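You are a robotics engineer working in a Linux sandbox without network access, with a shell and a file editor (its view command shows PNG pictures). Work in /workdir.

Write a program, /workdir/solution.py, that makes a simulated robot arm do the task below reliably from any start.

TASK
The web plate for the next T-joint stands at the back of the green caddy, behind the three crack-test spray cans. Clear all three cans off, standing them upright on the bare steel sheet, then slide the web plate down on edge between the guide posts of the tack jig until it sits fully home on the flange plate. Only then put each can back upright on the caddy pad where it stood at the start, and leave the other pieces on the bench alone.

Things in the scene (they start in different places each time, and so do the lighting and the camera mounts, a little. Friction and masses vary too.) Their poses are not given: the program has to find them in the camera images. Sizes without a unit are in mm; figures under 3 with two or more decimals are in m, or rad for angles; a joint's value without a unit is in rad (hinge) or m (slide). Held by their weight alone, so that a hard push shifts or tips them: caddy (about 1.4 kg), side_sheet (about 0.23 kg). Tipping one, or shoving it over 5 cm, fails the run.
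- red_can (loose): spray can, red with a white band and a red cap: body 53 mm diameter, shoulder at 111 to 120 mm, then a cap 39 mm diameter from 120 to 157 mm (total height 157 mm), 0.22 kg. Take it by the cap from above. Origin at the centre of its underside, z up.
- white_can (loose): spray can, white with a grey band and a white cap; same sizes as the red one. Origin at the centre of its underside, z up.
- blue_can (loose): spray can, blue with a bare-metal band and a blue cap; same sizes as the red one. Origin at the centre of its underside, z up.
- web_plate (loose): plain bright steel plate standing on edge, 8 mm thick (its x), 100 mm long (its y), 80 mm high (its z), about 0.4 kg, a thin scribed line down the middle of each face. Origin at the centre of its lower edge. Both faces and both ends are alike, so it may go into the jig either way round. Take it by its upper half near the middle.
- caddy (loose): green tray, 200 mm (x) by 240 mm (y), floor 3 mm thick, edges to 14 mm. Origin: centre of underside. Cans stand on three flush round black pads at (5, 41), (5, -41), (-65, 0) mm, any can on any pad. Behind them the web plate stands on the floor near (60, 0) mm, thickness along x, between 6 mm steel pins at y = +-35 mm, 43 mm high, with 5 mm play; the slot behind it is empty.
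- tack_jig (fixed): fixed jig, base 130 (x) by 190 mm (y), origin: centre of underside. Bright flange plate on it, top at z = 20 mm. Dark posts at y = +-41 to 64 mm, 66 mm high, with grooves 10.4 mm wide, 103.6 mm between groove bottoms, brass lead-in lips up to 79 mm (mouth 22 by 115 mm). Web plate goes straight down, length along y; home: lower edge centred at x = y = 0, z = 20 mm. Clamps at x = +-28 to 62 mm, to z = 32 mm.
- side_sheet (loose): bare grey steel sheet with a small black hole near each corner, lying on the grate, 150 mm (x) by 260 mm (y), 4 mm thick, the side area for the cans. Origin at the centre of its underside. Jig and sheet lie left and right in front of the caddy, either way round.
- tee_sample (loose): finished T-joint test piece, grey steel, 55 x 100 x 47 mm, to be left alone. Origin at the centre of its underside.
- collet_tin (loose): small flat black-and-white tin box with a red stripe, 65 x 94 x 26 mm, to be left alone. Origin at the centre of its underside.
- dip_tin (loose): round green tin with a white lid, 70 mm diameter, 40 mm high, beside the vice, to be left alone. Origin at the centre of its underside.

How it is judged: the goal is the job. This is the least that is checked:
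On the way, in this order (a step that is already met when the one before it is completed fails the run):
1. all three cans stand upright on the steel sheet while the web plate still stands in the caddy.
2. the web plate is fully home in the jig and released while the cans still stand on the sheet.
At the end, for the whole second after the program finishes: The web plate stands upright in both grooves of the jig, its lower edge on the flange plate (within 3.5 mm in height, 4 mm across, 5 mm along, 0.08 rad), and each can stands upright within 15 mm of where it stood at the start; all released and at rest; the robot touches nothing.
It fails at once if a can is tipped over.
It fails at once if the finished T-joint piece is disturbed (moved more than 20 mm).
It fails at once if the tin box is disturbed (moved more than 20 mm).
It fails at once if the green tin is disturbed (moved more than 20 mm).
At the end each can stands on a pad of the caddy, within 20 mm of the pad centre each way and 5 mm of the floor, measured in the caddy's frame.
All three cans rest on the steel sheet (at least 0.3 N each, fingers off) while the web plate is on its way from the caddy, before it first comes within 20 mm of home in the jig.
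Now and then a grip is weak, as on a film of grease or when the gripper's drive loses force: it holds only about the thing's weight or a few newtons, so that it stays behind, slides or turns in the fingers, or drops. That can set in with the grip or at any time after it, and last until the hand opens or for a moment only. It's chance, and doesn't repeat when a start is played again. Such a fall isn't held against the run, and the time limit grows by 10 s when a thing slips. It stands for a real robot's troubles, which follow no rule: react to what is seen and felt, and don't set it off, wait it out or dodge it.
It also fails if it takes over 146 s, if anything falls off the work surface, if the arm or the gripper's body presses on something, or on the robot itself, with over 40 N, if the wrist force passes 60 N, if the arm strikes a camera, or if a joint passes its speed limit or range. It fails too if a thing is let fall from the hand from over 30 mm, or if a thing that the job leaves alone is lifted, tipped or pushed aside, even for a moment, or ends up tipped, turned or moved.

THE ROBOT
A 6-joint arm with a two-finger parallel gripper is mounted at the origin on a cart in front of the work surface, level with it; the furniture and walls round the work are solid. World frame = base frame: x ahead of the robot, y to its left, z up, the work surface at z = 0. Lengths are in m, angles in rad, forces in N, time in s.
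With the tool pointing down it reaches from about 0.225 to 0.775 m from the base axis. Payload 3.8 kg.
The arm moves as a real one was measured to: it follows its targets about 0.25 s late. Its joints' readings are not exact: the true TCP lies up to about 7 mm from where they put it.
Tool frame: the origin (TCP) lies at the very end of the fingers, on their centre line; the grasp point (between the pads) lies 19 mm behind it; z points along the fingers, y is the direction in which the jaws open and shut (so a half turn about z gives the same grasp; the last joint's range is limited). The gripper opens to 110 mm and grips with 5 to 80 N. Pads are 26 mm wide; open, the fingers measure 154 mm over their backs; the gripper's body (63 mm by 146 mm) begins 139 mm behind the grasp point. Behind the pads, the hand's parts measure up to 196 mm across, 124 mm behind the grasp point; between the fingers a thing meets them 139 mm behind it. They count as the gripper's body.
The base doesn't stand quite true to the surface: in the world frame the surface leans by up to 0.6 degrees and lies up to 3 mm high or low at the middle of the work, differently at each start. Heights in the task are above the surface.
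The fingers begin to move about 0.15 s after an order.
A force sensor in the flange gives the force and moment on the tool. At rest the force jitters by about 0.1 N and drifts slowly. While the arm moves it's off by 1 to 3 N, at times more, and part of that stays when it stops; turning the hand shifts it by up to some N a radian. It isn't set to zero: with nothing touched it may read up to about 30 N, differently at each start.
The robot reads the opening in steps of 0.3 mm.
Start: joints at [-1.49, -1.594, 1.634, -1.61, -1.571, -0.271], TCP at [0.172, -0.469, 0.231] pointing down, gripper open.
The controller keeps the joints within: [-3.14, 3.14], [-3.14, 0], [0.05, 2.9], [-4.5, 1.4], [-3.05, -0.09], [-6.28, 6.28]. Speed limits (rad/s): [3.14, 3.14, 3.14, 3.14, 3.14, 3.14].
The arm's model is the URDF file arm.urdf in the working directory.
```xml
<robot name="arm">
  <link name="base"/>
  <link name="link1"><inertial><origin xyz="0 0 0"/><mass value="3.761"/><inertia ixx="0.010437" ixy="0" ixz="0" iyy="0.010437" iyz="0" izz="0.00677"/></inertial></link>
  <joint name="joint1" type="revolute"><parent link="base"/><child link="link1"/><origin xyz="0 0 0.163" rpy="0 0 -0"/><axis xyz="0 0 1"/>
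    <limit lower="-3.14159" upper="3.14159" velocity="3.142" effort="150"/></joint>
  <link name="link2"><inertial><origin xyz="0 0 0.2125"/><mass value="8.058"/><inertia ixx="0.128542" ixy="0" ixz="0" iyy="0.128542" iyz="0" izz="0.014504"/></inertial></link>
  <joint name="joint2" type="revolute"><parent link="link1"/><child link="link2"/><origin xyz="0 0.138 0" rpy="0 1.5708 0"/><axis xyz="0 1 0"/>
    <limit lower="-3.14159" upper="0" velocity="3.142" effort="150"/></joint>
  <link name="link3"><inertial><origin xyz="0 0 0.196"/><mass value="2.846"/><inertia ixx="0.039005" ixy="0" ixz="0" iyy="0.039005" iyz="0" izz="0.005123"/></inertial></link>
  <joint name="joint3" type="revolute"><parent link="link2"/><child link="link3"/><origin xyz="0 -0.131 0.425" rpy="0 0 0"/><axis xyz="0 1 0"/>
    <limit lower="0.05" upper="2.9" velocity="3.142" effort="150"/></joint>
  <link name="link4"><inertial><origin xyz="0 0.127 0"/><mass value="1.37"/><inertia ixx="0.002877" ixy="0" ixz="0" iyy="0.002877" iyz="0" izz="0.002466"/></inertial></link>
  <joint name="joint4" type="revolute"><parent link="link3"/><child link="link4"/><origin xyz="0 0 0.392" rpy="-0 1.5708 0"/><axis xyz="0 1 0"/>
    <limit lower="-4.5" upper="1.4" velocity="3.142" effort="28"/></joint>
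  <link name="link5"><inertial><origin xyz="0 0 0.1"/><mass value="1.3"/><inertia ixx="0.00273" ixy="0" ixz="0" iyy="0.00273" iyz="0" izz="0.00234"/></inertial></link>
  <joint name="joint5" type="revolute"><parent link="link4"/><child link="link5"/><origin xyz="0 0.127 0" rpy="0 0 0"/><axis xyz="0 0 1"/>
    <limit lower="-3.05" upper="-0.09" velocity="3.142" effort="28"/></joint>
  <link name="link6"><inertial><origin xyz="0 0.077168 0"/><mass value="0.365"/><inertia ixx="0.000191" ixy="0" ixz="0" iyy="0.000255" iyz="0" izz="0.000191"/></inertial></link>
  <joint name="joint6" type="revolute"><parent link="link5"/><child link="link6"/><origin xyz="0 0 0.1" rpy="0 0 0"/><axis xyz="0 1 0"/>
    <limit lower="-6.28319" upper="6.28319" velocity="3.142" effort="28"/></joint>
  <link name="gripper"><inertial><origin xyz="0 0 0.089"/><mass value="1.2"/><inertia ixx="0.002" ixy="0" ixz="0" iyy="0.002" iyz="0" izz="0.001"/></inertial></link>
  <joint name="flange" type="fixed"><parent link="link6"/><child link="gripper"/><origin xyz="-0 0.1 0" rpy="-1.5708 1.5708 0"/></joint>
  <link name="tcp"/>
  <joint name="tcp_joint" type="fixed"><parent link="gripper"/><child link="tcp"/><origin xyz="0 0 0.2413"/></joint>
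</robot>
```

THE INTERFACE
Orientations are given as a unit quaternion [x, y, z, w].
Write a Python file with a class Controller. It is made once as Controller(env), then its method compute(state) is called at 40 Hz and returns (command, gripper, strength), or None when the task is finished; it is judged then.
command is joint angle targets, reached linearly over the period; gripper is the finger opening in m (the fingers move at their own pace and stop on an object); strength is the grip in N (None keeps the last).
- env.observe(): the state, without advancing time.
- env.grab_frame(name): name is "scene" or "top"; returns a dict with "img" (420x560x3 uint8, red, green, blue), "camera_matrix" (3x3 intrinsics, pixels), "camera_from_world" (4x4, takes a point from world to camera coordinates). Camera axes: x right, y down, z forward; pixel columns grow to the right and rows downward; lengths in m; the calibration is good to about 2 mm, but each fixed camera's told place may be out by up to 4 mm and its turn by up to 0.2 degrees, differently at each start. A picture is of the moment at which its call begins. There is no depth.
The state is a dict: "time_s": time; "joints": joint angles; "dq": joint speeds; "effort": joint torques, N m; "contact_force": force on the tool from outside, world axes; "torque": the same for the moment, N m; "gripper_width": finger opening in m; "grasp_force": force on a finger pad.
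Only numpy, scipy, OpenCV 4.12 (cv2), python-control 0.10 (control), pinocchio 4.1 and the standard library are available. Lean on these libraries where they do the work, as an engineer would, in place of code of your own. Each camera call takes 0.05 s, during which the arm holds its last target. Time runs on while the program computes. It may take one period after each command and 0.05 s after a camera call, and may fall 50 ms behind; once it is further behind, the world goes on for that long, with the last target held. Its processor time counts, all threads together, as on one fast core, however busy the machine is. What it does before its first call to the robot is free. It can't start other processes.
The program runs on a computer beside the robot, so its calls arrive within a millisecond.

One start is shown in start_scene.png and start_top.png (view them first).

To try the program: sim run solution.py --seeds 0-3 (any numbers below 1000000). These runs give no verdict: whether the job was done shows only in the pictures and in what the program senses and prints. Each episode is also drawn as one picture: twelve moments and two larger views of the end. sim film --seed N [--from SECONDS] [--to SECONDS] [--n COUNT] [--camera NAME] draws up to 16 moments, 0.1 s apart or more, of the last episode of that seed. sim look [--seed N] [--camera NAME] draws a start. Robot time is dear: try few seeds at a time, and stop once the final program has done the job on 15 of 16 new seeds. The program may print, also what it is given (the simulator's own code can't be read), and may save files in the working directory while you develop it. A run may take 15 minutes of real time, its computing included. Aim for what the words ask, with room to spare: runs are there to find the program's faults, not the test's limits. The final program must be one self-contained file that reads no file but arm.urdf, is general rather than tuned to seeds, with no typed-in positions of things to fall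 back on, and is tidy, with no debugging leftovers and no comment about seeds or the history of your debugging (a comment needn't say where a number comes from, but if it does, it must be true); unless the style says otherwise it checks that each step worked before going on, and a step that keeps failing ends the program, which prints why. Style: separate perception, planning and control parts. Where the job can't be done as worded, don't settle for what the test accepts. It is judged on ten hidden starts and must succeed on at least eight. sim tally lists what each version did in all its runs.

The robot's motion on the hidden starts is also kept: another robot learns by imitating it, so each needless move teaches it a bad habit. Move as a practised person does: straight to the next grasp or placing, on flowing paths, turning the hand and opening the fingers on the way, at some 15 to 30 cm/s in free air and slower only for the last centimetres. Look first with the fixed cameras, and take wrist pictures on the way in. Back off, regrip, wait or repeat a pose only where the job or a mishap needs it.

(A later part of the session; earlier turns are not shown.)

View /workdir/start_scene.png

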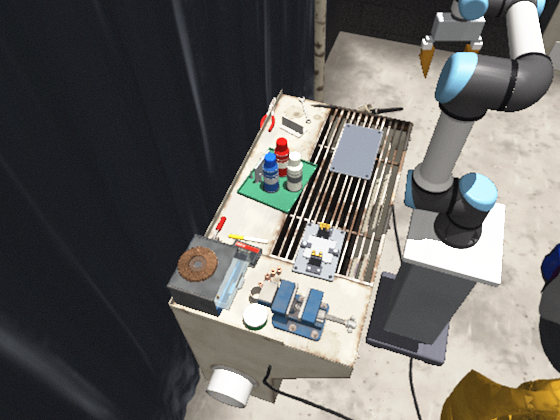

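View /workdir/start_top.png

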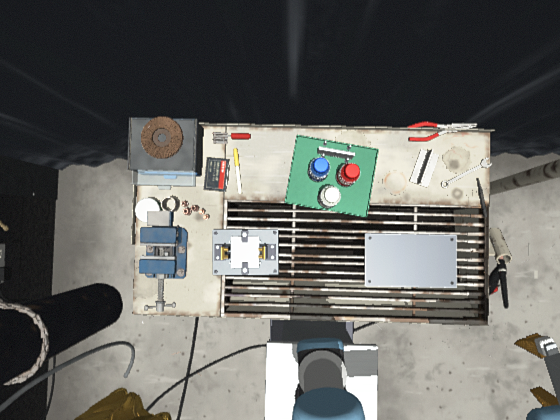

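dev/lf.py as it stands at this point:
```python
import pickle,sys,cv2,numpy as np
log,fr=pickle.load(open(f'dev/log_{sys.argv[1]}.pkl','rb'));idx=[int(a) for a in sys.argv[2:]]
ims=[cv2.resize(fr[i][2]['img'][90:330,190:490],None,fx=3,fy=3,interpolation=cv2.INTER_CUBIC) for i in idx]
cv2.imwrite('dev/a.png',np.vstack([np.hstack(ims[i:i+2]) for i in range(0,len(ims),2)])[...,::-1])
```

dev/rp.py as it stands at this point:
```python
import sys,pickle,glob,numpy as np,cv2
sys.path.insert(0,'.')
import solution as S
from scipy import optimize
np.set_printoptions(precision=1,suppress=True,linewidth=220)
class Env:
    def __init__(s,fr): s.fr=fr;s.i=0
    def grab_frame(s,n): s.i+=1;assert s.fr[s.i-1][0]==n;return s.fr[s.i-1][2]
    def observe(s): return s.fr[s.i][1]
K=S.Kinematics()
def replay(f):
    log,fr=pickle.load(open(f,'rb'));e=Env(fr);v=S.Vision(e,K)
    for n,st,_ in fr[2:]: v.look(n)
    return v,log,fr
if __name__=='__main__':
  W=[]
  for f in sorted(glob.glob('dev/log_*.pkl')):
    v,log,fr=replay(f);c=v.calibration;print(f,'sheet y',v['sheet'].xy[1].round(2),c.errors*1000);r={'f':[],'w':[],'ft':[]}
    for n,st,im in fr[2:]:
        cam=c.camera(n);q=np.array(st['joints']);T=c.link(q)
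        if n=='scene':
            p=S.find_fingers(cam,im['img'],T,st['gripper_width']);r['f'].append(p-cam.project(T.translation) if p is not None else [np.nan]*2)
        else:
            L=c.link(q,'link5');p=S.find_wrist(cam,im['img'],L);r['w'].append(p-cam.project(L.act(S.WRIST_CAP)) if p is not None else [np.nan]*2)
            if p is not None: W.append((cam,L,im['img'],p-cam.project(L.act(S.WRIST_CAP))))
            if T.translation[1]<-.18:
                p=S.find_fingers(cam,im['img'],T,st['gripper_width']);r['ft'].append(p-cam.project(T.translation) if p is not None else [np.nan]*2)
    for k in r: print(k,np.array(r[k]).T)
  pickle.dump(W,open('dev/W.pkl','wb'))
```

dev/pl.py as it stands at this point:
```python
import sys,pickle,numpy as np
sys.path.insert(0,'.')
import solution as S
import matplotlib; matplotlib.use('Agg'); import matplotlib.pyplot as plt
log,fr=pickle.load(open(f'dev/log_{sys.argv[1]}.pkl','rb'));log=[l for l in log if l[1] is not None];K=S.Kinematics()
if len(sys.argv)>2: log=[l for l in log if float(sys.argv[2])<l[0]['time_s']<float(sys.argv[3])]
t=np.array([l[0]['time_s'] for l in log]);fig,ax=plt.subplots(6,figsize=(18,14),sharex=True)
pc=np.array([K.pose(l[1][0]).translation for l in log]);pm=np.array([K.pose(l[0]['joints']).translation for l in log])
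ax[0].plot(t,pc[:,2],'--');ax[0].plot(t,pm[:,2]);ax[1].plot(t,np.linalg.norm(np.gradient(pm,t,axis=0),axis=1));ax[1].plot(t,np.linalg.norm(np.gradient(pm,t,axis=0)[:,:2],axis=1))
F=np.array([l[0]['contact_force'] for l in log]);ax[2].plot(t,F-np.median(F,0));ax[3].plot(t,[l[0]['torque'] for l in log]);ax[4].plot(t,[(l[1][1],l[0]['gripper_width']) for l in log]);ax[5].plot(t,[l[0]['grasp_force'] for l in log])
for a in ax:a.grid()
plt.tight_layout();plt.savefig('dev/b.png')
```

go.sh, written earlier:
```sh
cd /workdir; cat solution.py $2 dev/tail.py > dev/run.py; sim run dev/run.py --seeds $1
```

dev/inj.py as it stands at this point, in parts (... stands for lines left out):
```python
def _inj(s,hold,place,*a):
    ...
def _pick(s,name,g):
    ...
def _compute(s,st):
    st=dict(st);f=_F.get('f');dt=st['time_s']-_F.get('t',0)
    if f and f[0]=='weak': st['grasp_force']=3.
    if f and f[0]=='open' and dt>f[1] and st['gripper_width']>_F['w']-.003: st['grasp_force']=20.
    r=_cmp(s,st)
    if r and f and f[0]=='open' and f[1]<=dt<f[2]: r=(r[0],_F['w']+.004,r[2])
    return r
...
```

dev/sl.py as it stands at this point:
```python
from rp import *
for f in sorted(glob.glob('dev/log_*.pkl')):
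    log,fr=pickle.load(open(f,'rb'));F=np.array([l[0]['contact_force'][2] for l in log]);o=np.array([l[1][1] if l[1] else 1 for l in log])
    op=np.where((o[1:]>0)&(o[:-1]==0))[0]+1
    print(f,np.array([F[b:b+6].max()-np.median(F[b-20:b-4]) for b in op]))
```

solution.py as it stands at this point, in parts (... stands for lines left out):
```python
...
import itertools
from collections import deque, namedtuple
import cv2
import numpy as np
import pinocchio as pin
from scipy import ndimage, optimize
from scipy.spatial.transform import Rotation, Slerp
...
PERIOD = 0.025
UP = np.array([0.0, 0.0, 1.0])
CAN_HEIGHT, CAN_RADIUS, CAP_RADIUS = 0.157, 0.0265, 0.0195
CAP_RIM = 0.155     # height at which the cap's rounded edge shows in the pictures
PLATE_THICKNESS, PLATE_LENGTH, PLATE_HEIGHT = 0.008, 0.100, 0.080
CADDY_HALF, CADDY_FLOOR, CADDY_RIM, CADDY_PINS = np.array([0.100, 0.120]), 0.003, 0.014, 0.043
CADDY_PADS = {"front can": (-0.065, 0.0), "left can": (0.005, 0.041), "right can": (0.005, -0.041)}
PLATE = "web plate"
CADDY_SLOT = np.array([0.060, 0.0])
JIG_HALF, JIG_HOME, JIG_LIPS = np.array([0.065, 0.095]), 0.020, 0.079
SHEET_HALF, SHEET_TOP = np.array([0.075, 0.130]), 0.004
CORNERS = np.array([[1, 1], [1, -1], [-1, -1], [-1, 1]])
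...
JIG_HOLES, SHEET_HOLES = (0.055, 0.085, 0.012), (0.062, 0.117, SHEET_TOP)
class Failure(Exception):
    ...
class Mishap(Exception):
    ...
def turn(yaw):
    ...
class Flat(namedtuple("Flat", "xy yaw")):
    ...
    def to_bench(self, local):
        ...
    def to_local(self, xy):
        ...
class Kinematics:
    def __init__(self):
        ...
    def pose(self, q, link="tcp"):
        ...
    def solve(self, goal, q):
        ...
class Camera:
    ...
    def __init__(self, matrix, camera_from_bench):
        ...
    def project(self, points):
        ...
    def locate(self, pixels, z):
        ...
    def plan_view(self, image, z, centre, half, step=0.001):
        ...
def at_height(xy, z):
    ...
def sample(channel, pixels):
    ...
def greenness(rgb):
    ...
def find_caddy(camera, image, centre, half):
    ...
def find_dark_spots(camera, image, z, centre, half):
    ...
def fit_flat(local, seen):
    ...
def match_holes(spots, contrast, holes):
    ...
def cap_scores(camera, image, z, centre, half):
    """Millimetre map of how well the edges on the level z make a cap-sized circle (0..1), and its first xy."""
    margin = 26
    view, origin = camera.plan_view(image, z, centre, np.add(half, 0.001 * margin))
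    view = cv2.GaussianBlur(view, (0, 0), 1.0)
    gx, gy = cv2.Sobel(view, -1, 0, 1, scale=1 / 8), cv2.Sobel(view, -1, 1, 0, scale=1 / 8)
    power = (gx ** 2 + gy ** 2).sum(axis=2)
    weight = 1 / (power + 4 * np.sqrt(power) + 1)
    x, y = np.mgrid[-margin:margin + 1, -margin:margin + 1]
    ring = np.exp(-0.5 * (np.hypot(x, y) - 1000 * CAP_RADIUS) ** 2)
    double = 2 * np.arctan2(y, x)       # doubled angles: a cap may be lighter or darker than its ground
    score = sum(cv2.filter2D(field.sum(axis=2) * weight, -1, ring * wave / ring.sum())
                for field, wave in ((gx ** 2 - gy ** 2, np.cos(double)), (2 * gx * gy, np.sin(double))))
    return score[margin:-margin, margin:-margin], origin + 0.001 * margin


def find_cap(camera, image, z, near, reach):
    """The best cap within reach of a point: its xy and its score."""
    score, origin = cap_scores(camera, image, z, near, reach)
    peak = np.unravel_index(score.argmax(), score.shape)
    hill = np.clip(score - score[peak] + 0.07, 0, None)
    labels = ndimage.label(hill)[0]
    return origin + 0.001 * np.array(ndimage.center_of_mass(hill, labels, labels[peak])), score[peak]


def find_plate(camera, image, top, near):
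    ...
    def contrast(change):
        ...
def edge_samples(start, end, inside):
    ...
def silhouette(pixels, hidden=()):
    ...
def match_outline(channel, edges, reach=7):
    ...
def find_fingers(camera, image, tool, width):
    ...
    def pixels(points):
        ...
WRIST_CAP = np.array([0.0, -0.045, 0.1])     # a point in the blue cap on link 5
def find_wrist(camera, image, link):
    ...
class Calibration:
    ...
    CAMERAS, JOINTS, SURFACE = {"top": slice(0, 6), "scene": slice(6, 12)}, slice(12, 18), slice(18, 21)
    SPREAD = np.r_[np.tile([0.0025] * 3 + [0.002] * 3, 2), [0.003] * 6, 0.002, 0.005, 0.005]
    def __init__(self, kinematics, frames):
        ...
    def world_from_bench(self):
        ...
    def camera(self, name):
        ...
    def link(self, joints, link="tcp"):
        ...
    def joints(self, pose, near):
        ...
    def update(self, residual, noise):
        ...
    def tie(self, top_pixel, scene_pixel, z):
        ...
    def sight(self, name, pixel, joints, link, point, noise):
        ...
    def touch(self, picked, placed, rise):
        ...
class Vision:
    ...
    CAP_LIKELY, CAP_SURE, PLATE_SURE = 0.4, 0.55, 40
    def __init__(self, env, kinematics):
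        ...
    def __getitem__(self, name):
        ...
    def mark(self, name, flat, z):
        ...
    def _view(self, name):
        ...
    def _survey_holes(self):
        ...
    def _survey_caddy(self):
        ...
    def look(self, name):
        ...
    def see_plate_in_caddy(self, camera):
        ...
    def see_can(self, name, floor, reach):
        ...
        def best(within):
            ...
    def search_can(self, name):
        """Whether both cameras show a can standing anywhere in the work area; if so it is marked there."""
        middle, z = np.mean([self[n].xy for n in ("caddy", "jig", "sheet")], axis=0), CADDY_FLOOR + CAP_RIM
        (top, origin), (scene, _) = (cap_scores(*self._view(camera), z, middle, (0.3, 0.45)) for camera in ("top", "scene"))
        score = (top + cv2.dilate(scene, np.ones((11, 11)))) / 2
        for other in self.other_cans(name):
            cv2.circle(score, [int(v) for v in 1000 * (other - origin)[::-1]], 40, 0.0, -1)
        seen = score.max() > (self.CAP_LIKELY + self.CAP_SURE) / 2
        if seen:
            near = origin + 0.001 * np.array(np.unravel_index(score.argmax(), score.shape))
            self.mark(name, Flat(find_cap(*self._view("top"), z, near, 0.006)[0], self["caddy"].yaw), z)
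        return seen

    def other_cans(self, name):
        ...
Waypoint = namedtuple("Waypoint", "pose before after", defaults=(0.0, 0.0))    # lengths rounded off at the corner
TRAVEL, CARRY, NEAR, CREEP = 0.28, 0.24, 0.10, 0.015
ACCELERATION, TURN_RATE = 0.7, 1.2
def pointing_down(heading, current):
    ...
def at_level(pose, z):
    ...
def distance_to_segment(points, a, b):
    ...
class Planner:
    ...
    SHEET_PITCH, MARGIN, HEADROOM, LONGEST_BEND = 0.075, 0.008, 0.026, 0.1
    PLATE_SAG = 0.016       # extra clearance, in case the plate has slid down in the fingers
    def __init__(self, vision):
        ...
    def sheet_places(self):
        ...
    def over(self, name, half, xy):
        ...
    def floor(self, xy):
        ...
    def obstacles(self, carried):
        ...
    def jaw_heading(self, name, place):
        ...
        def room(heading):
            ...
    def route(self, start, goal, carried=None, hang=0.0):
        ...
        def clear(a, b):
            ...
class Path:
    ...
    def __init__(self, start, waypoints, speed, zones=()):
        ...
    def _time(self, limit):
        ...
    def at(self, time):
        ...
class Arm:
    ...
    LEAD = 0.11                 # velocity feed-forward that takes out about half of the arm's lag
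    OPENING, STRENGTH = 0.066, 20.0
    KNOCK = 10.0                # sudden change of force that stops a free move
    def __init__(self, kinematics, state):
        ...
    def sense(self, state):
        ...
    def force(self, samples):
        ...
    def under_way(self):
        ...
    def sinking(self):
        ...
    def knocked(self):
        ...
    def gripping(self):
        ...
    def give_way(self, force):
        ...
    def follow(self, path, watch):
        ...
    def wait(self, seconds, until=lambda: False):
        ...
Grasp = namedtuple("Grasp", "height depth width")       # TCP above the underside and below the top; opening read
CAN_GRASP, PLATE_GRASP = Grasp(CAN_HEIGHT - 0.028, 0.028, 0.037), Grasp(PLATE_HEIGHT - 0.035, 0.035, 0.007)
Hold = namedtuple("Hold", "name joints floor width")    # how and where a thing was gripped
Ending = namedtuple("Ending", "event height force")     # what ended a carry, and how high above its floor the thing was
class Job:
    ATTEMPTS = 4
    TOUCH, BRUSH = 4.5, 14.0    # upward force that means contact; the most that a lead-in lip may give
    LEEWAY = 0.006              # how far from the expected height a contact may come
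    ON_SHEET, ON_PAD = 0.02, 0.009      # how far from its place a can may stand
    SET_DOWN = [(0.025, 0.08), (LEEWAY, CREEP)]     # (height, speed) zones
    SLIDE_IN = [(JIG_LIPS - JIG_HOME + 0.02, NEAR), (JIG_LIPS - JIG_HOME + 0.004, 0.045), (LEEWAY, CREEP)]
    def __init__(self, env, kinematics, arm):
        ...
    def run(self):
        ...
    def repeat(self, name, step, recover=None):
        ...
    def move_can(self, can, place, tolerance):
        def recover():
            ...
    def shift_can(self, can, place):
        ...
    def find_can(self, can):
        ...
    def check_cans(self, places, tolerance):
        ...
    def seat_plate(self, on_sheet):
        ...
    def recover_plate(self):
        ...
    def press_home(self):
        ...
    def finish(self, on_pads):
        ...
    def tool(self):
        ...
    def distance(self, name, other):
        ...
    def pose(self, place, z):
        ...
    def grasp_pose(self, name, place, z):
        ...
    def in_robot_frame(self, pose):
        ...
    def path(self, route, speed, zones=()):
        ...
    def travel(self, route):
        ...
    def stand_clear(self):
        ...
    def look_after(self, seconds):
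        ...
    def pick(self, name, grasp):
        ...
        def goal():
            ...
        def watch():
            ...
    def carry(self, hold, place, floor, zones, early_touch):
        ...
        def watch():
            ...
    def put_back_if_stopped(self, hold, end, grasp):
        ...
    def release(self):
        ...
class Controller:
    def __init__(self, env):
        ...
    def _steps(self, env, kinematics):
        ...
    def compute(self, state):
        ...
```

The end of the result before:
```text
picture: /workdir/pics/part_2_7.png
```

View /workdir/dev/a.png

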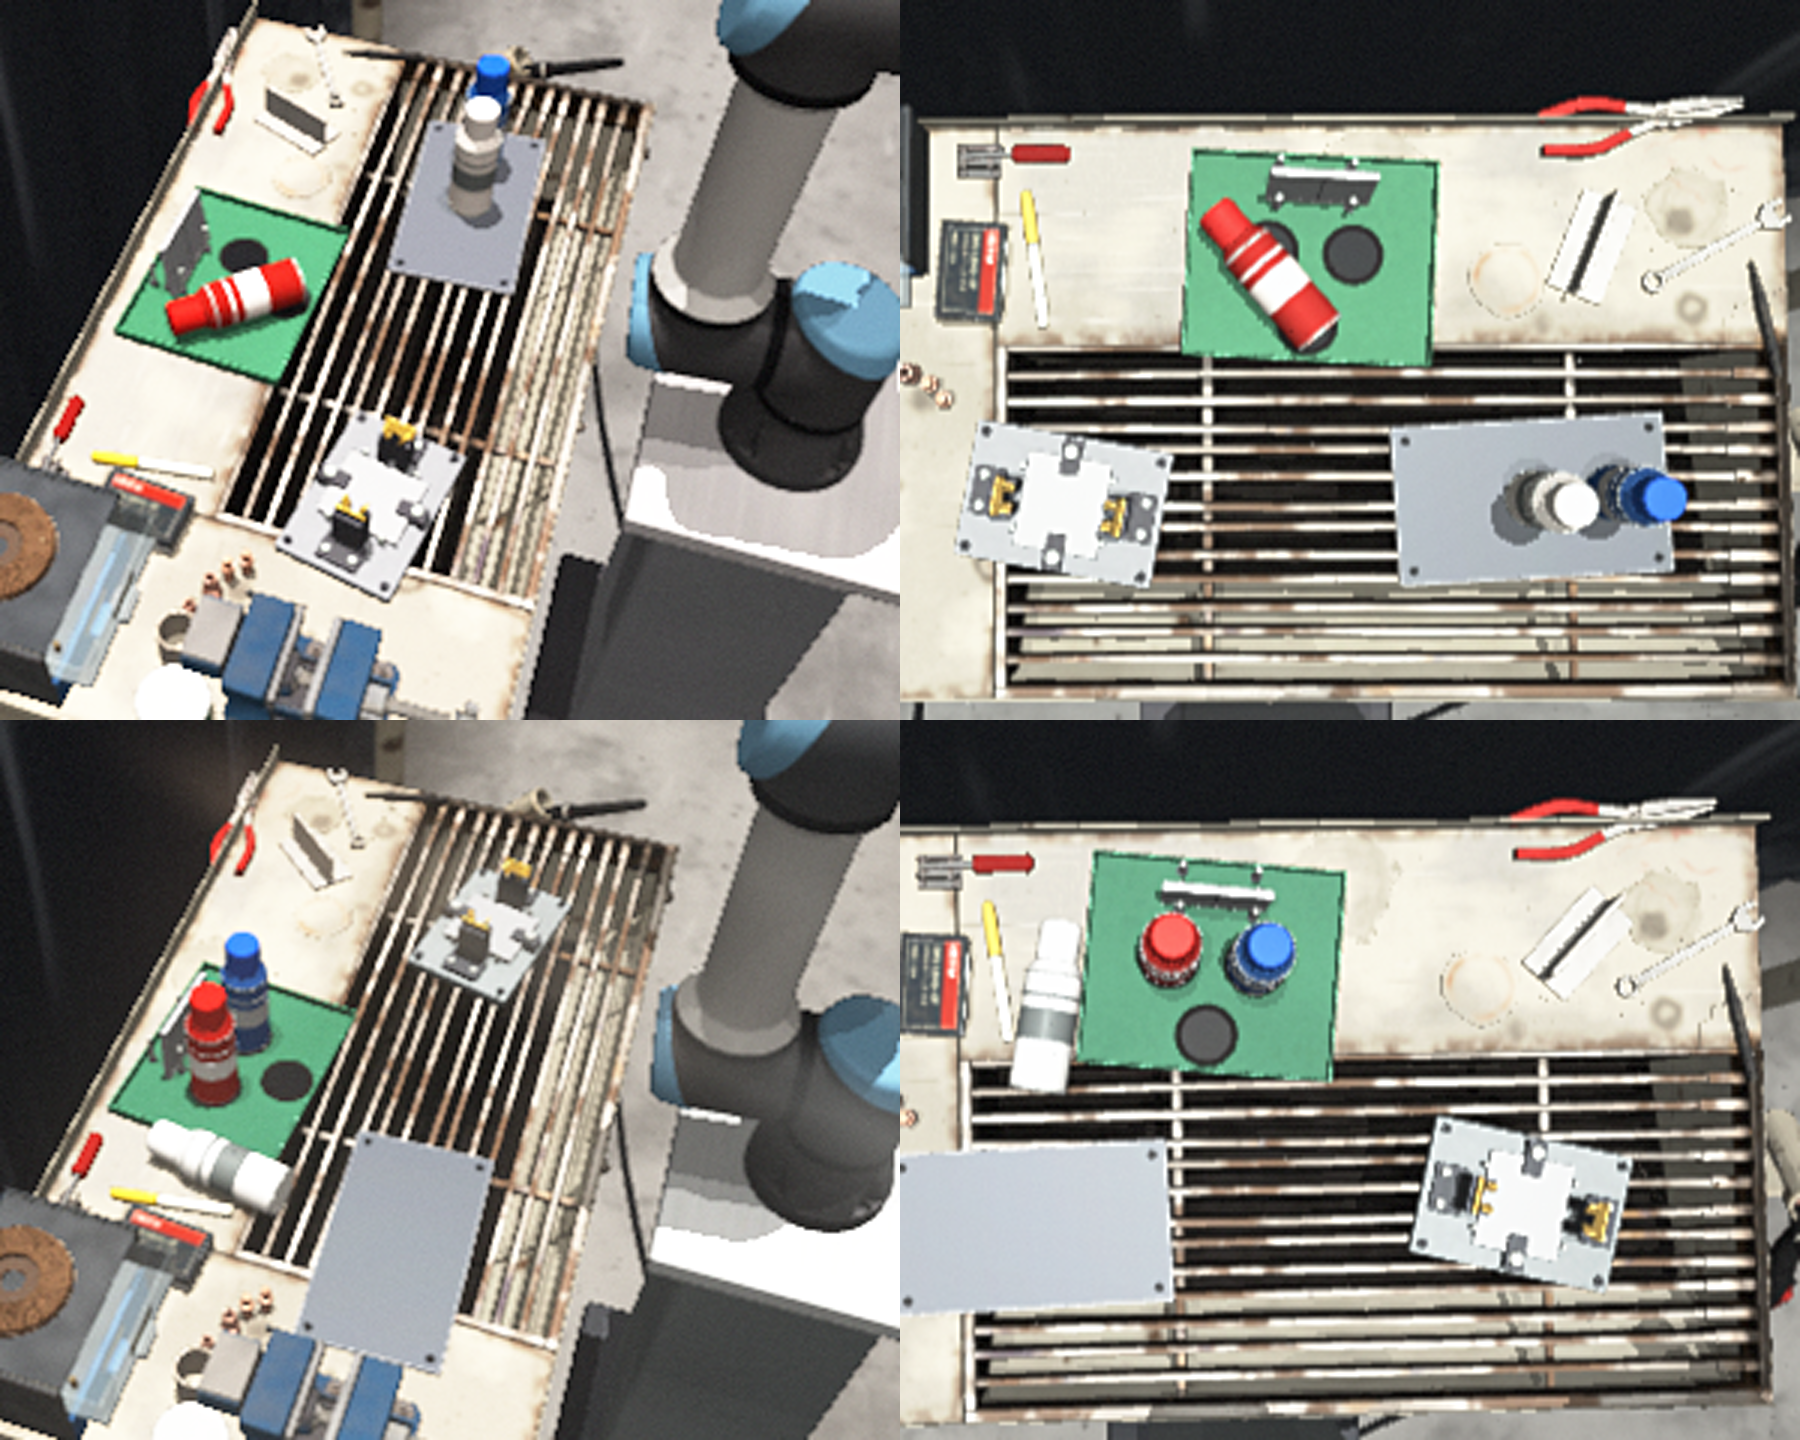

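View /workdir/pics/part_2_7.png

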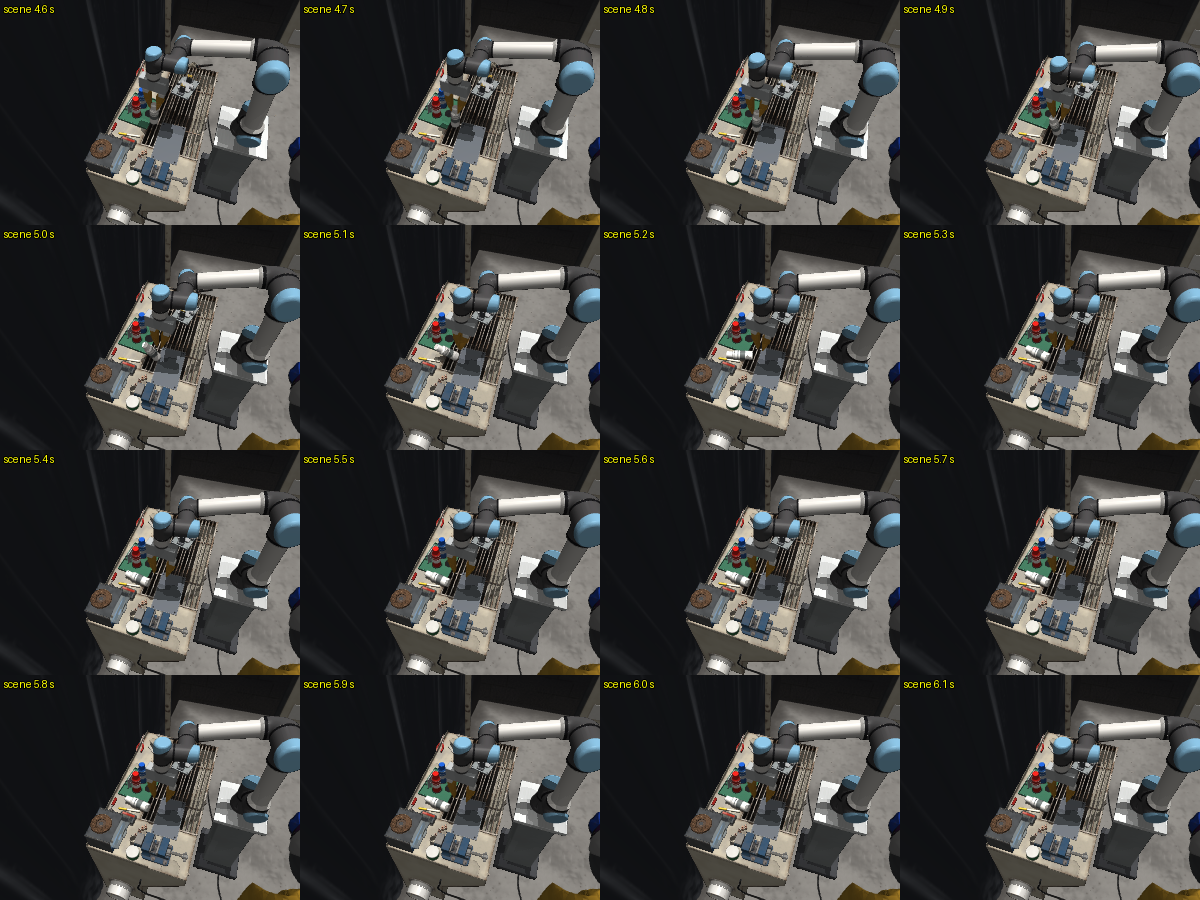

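```bash
cd /workdir; sed -i "s/_F\['w'\]+.004,r\[2\]/_F['w']+.012,r[2]/" dev/inj.py; (echo "PLAN={2:('open',.7,1.3),4:('slid',.022),6:('off',(0,-.013))}"; cat dev/inj.py) > dev/i1.py; sh dev/go.sh 16 dev/i1.py
```

```text
seed 16: ran (37.51 s, 0.13 s of it while the program computed)
  peaks (forces smoothed over 0.04 s; joint_speed as a share of its limit): {'wrist_N': 15.75, 'joint_speed': 0.3}
  printed:
       3.5-6.0 front can touch F[1.5 1.4 9.7] 1.6 shift [0. 0.]
       8.8-11.2 right can touch F[1.4 1.8 7.8] -0.1 shift [0. 0.]
       INJECT 2 ('open', 0.7, 1.3)
       14.1-15.6 left can lost F[0. 0. 0.] 42.0 shift [0. 0.]
    15.9 s, left can: it slipped in the fingers
       cap 0.66 off [ 0.  -0.3]
    23.6 s, left can: the fingers did not take hold
       cap 0.53 off [-6.6 -8.9]
       cap 0.66 off [ 0.1 -0.2]
    32.4 s, left can: the fingers did not take hold
       cap 0.55 off [-6.8 -8.9]
    35.5 s, left can: the fingers did not take hold
       cap 0.52 off [-3.8 -5.7]
    stopped: left can: no success in 4 attempts
    log 4704_1154
seed 16 drawn, picture: /workdir/pics/film_34_16.png
1 run
```

```bash
cd /workdir; python - <<'E'
import pickle
log,fr=pickle.load(open('dev/log_4704_1154.pkl','rb'))
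print([(i,f[0],round(f[1]['time_s'],1)) for i,f in enumerate(fr)])
print([(round(l[0]['time_s'],2),l[0]['gripper_width']) for l in log if 22.8<l[0]['time_s']<23.7][::3])
E
python dev/lf.py 4704_1154 13 14 15 16 17 18
```

View /workdir/dev/a.png

```text
[(0, 'top', 0.0), (1, 'scene', 0.1), (2, 'top', 1.6), (3, 'scene', 2.0), (4, 'scene', 3.2), (5, 'top', 3.3), (6, 'scene', 6.0), (7, 'scene', 8.5), (8, 'top', 8.6), (9, 'scene', 11.2), (10, 'scene', 13.8), (11, 'top', 13.9), (12, 'scene', 15.6), (13, 'scene', 16.5), (14, 'top', 16.6), (15, 'scene', 18.9), (16, 'top', 18.9), (17, 'scene', 22.3), (18, 'top', 22.4), (19, 'scene', 23.4), (20, 'scene', 24.2), (21, 'top', 24.3), (22, 'scene', 27.7), (23, 'top', 27.8), (24, 'scene', 31.1), (25, 'top', 31.2), (26, 'scene', 32.2), (27, 'scene', 33.0), (28, 'top', 33.1), (29, 'scene', 34.2), (30, 'top', 34.3), (31, 'scene', 35.3), (32, 'scene', 36.1), (33, 'top', 36.2)]
[(22.82, 0.000307), (22.9, 0.000307), (22.98, 0.000307), (23.05, 0.000307), (23.12, 0.000307), (23.2, 0.000307), (23.27, 0.000307), (23.35, 0.000307), (23.48, 0.000307), (23.55, 0.003377), (23.62, 0.026402)]
```

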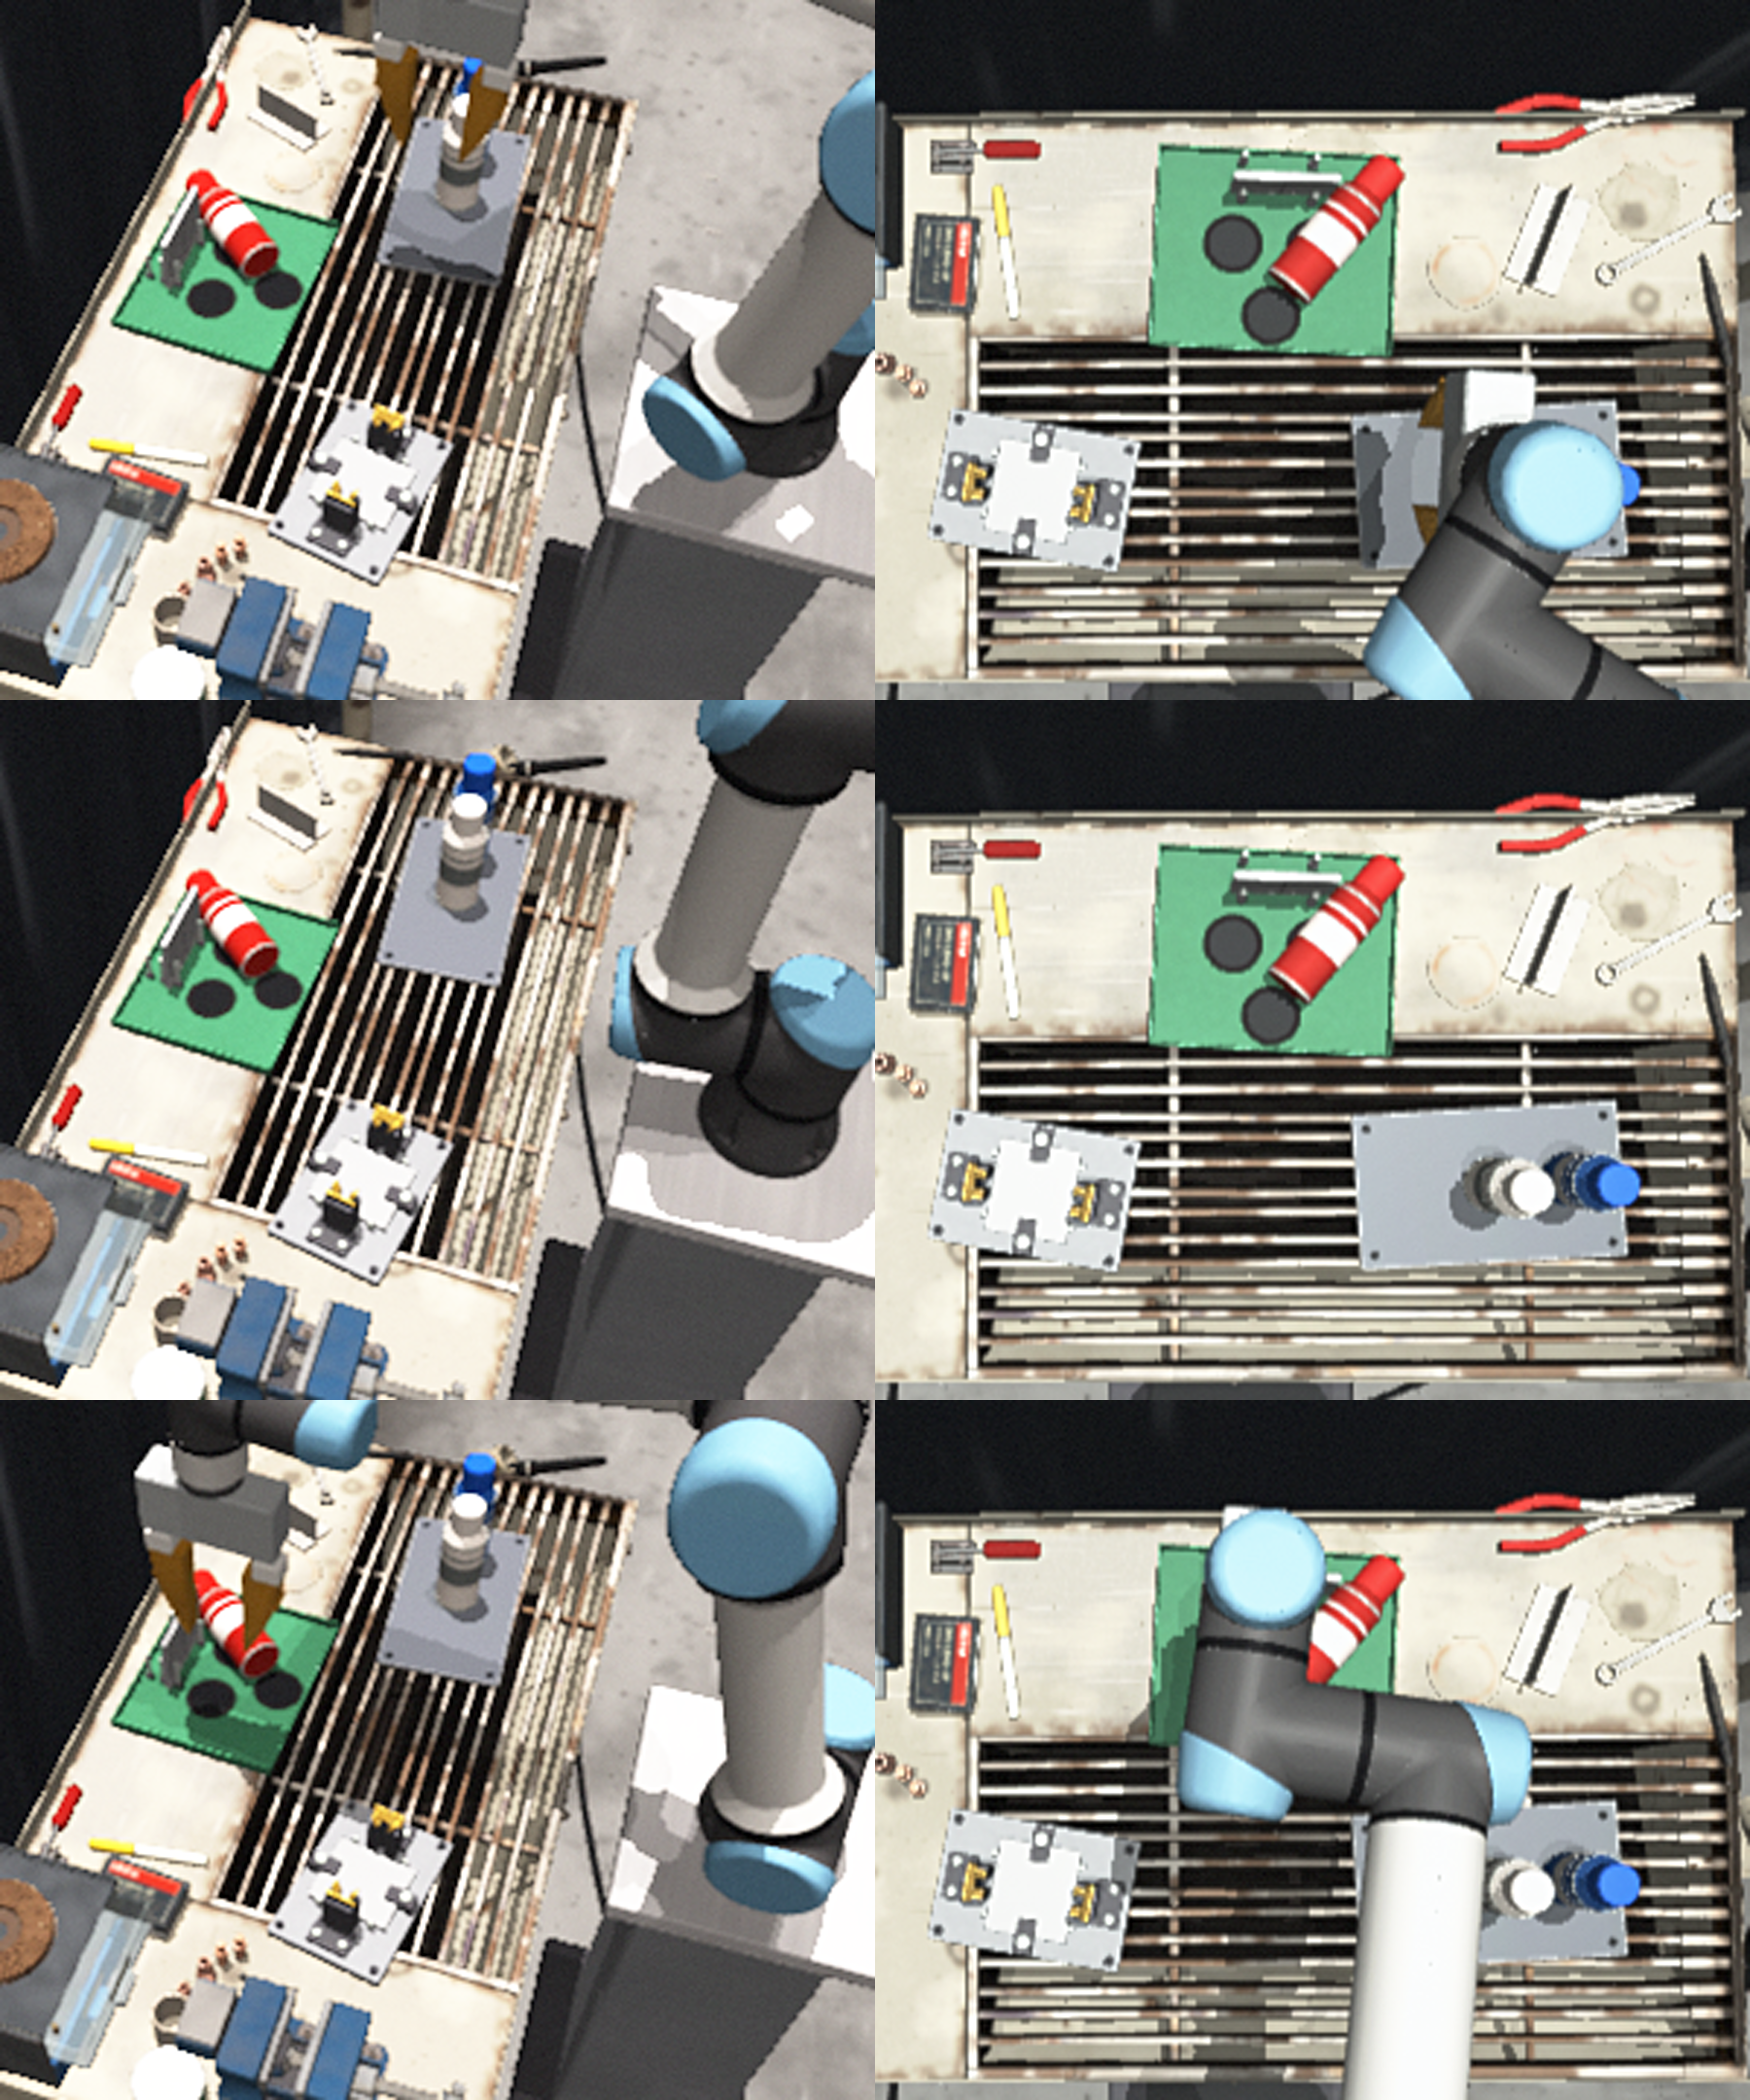

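```bash
cd /workdir; python - <<'E'
s=open('solution.py').read()
s=s.replace("""    return score[margin:-margin, margin:-margin], origin""","""    score *= cv2.blur(view.max(axis=2), (21, 21)) > 90      # the caddy's black pads are round too
    return score[margin:-margin, margin:-margin], origin""")
s=s.replace("score = (top + cv2.dilate(scene, np.ones((11, 11)))) / 2","score = np.minimum(top, cv2.dilate(scene, np.ones((9, 9))))")
s=s.replace("seen = score.max() > (self.CAP_LIKELY + self.CAP_SURE) / 2","seen = score.max() > self.CAP_LIKELY")
s=s.replace("hill = np.clip(score - score[peak] + 0.07, 0, None)","hill = np.clip(score - score[peak] + 0.07, 0, None)")
open('solution.py','w').write(s)
E
cat > dev/se.py <<'E'
from rp import *
import inspect,textwrap
src=textwrap.dedent(inspect.getsource(S.Vision.search_can)).replace("    seen = score","    print('%.2f'%score.max(),end=' ')\n    seen = score");exec(src,S.__dict__);S.Vision.search_can=S.search_can
for f in sorted(glob.glob('dev/log_*.pkl')):
    v,log,fr=replay(f);v.images={'top':fr[0][2]['img'],'scene':fr[1][2]['img']}
    for c in S.CADDY_PADS: print(v.search_can(c),'%.1f'%(1000*np.linalg.norm(v[c].xy-v[c,'start'].xy)),end=' | ')
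    v.other_cans=lambda n:np.array([v[c,'start'].xy for c in S.CADDY_PADS]);print('none:',v.search_can('x'))
for f,i in(('4704_1154',15),('4893_1146',-2)):
    v,log,fr=replay(f'dev/log_{f}.pkl');v.images={'scene':fr[i][2]['img'],'top':fr[i+1][2]['img']}
    P=S.Planner(v).sheet_places()
    if i>0:
        for c in P: v.marks[c]=v.marks[P[c]]
        print('white on sheet',v.search_can('right can'),1000*(v['right can'].xy-v[P['right can']].xy))
    print('lying',v.search_can('left can' if i>0 else 'front can'))
E
python dev/se.py
(echo "PLAN={3:('slid',.022),5:('off',(0,-.013))}"; cat dev/inj.py) > dev/i1.py; sh dev/go.sh 18 dev/i1.py
```

```text
0.59 True 0.0 | 0.74 True 0.1 | 0.73 True 0.0 | 0.29 none: False
0.75 True 0.1 | 0.72 True 0.1 | 0.55 True 0.3 | 0.32 none: False
0.54 True 0.1 | 0.69 True 0.1 | 0.71 True 0.0 | 0.32 none: False
0.74 True 0.1 | 0.70 True 0.3 | 0.52 True 0.1 | 0.33 none: False
0.73 True 0.1 | 0.71 True 0.5 | 0.52 True 0.2 | 0.34 none: False
0.73 True 0.0 | 0.76 True 0.0 | 0.53 True 0.1 | 0.29 none: False
0.63 True 0.1 | 0.69 True 0.3 | 0.71 True 0.0 | 0.38 none: False
0.75 True 0.1 | 0.70 True 0.2 | 0.57 True 0.1 | 0.30 none: False
0.61 True 0.2 | 0.68 True 0.1 | 0.74 True 0.0 | 0.30 none: False
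0.66 True 0.2 | 0.71 True 0.1 | 0.71 True 0.1 | 0.29 none: False
0.63 True 0.1 | 0.70 True 0.0 | 0.77 True 0.1 | 0.28 none: False
0.75 True 0.1 | 0.72 True 0.1 | 0.71 True 0.1 | 0.27 none: False
0.62 True 0.2 | 0.73 True 0.1 | 0.72 True 0.1 | 0.34 none: False
0.76 True 0.0 | 0.66 True 0.1 | 0.73 True 0.1 | 0.29 none: False
0.76 True 0.0 | 0.70 True 0.0 | 0.58 True 0.1 | 0.28 none: False
0.58 True 0.0 | 0.70 True 0.0 | 0.76 True 0.0 | 0.28 none: False
0.66 True 0.1 | 0.74 True 0.0 | 0.76 True 0.1 | 0.30 none: False
0.57 True 0.1 | 0.76 True 0.0 | 0.72 True 0.0 | 0.32 none: False
0.75 white on sheet True [ 1.5 -0.4]
0.28 lying False
0.34 lying False
seed 18: ran (56.78 s, 0.16 s of it while the program computed)
  peaks (forces smoothed over 0.04 s; joint_speed as a share of its limit): {'wrist_N': 40.01, 'joint_speed': 0.45}
  printed:
       3.6-6.3 front can touch F[-1.5 -1.3 10.8] -0.5 shift [0. 0.]
       9.1-11.6 left can touch F[ 0.8 -0.8  8. ] -0.9 shift [0. 0.]
       14.4-16.8 right can touch F[ 0.7 -1.1  5.7] -0.3 shift [0. 0.]
       cap 0.61 off [-4.2 -4.4]
       cap 0.83 off [-4.2 -3.1]
       cap 0.75 off [ 0.4 -1.5]
       cap 0.76 off [-0.1 -0.6]
       cap 0.85 off [0.7 1.1]
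       cap 0.80 off [0.4 0.7]
       INJECT 3 ('slid', 0.022)
       19.7-23.3 web plate touch F[-3.6  3.7 25.2] 19.8 shift [-0.1  0.1]
    23.5 s, web plate: it slipped in the fingers
       31.0-33.3 right can touch F[-2.6  0.1  8.9] 0.5 shift [-0.  0.]
       INJECT 5 ('off', (0, -0.013))
       36.1-38.5 left can touch F[-1.6  0.5  6. ] 0.5 shift [0. 0.]
       41.3-44.0 front can touch F[-1.  -0.2  4.8] -0.2 shift [0. 0.]
       cap 0.73 off [-1.   0.7]
       cap 0.77 off [-1.8  2.3]
       cap 0.68 off [-1.3 -1.1]
       cap 0.77 off [-1.6 -0.1]
       cap 0.68 off [-1.3 -0.9]
       cap 0.77 off [-1.6 -0.1]
       48.6-49.8 left can touch F[-2.   0.9  9.2] 0.1 shift [0. 0.]
    50.0 s, cans: the left can was not seen in its place
       cap 0.73 off [0.5 0.1]
    55.1 s, cans: the right can was not seen in its place
       cap 0.73 off [-0.  -0.1]
       cap 0.77 off [-0.8  1.8]
       cap 0.67 off [-1.9  0. ]
       cap 0.79 off [-1.7  0.1]
       cap 0.60 off [ 1.4 -5.2]
       cap 0.66 off [ 1.1 -3. ]
    done: the plate was felt home and the cans are seen back on their pads
    log 4519_1006
seed 18 drawn, picture: /workdir/pics/film_35_18.png
1 run
```

```bash
cd /workdir; cat > dev/cv.py <<'E'
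from rp import *
up=S.Calibration.update
def u(s,r,n):
    e=s.errors.copy();a=r();up(s,r,n);print(np.round(a,1),'REJ' if (e==s.errors).all() else '',end=' ')
for tag in sys.argv[1:]:
    S.Calibration.update=u
    log,fr=pickle.load(open(f'dev/log_{tag}.pkl','rb'));e=Env(fr);v=S.Vision(e,K);print()
    for n,st,_ in fr[2:14]:
        print(n,round(st['time_s'],1),end=' ');v.look(n);c=v.calibration
        print([ (1000*K.pose(c.joints(S.pin.SE3(S.pointing_down(0,np.eye(3)[[1,0,2]]),S.at_height(v[k].xy,.13)),np.array(st['joints']))).translation) for k in('front can','sheet','jig')])
E
python dev/cv.py 4519_1006; python dev/pl.py 4519_1006 0 9.5
```

View /workdir/dev/b.png

```text
[-0.9  0.5]  [ 0.2 -0. ]  [-0.2  0.1]  [0.2 0.3]  [ 0.2 -0.2]  [-0.2  0.1]  [0.2 0.3]  [-0.2 -0.4]  [-0.7  0.2]  [-0.2 -0.1]  [ 0.2 -0.6]  
top 1.8 [2.5 0.9]  [array([574.3,  41.7, 130.3]), array([417.9, 234.2, 130.4]), array([ 399.3, -235.5,  130.1])]
scene 2.2 [-0.6 -1.1]  [array([576.6,  41.1, 133.1]), array([420.4, 234.2, 132.9]), array([ 401.3, -236.6,  133. ])]
scene 3.4 [ 0.2 -0.4]  [array([576.5,  40.6, 133.5]), array([420.5, 233.5, 133.2]), array([ 401. , -236.8,  133.3])]
top 3.5 [-0.1  0. ]  [array([576.5,  40.6, 133.6]), array([420.4, 233.5, 133.3]), array([ 401. , -236.8,  133.4])]
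scene 6.3 [ 0.2 -0.2]  [array([576.3,  40.6, 133.7]), array([420.3, 233.3, 133.4]), array([ 401. , -236.7,  133.5])]
scene 8.9 [-0.1 -0.3]  [array([576.4,  40.5, 134. ]), array([420.4, 233.3, 133.6]), array([ 401.1, -236.8,  133.8])]
top 8.9 [-0.2 -0.1]  [array([576.4,  40.7, 134.1]), array([420.3, 233.4, 133.8]), array([ 401.1, -236.8,  133.8])]
scene 11.6 [ 0.1 -0.1]  [array([576.4,  40.6, 134.1]), array([420.3, 233.3, 133.8]), array([ 401.1, -236.8,  133.9])]
scene 14.1 [ 0.1 -0.6]  [array([576.5,  40.6, 134.6]), array([420.3, 233.3, 134.1]), array([ 401.1, -236.8,  134.2])]
top 14.2 [ 0.2 -0.1]  [array([576.5,  40.5, 134.5]), array([420.3, 233.3, 134. ]), array([ 401.1, -236.8,  134.2])]
scene 16.8 [ 0.2 -0.1]  [array([576.4,  40.5, 134.5]), array([420.2, 233.2, 134. ]), array([ 401.1, -236.8,  134.2])]
scene 19.3 [-0.1 -0.2]  [array([576.4,  40.5, 134.6]), array([420.2, 233.2, 134.1]), array([ 401.1, -236.8,  134.3])]
```

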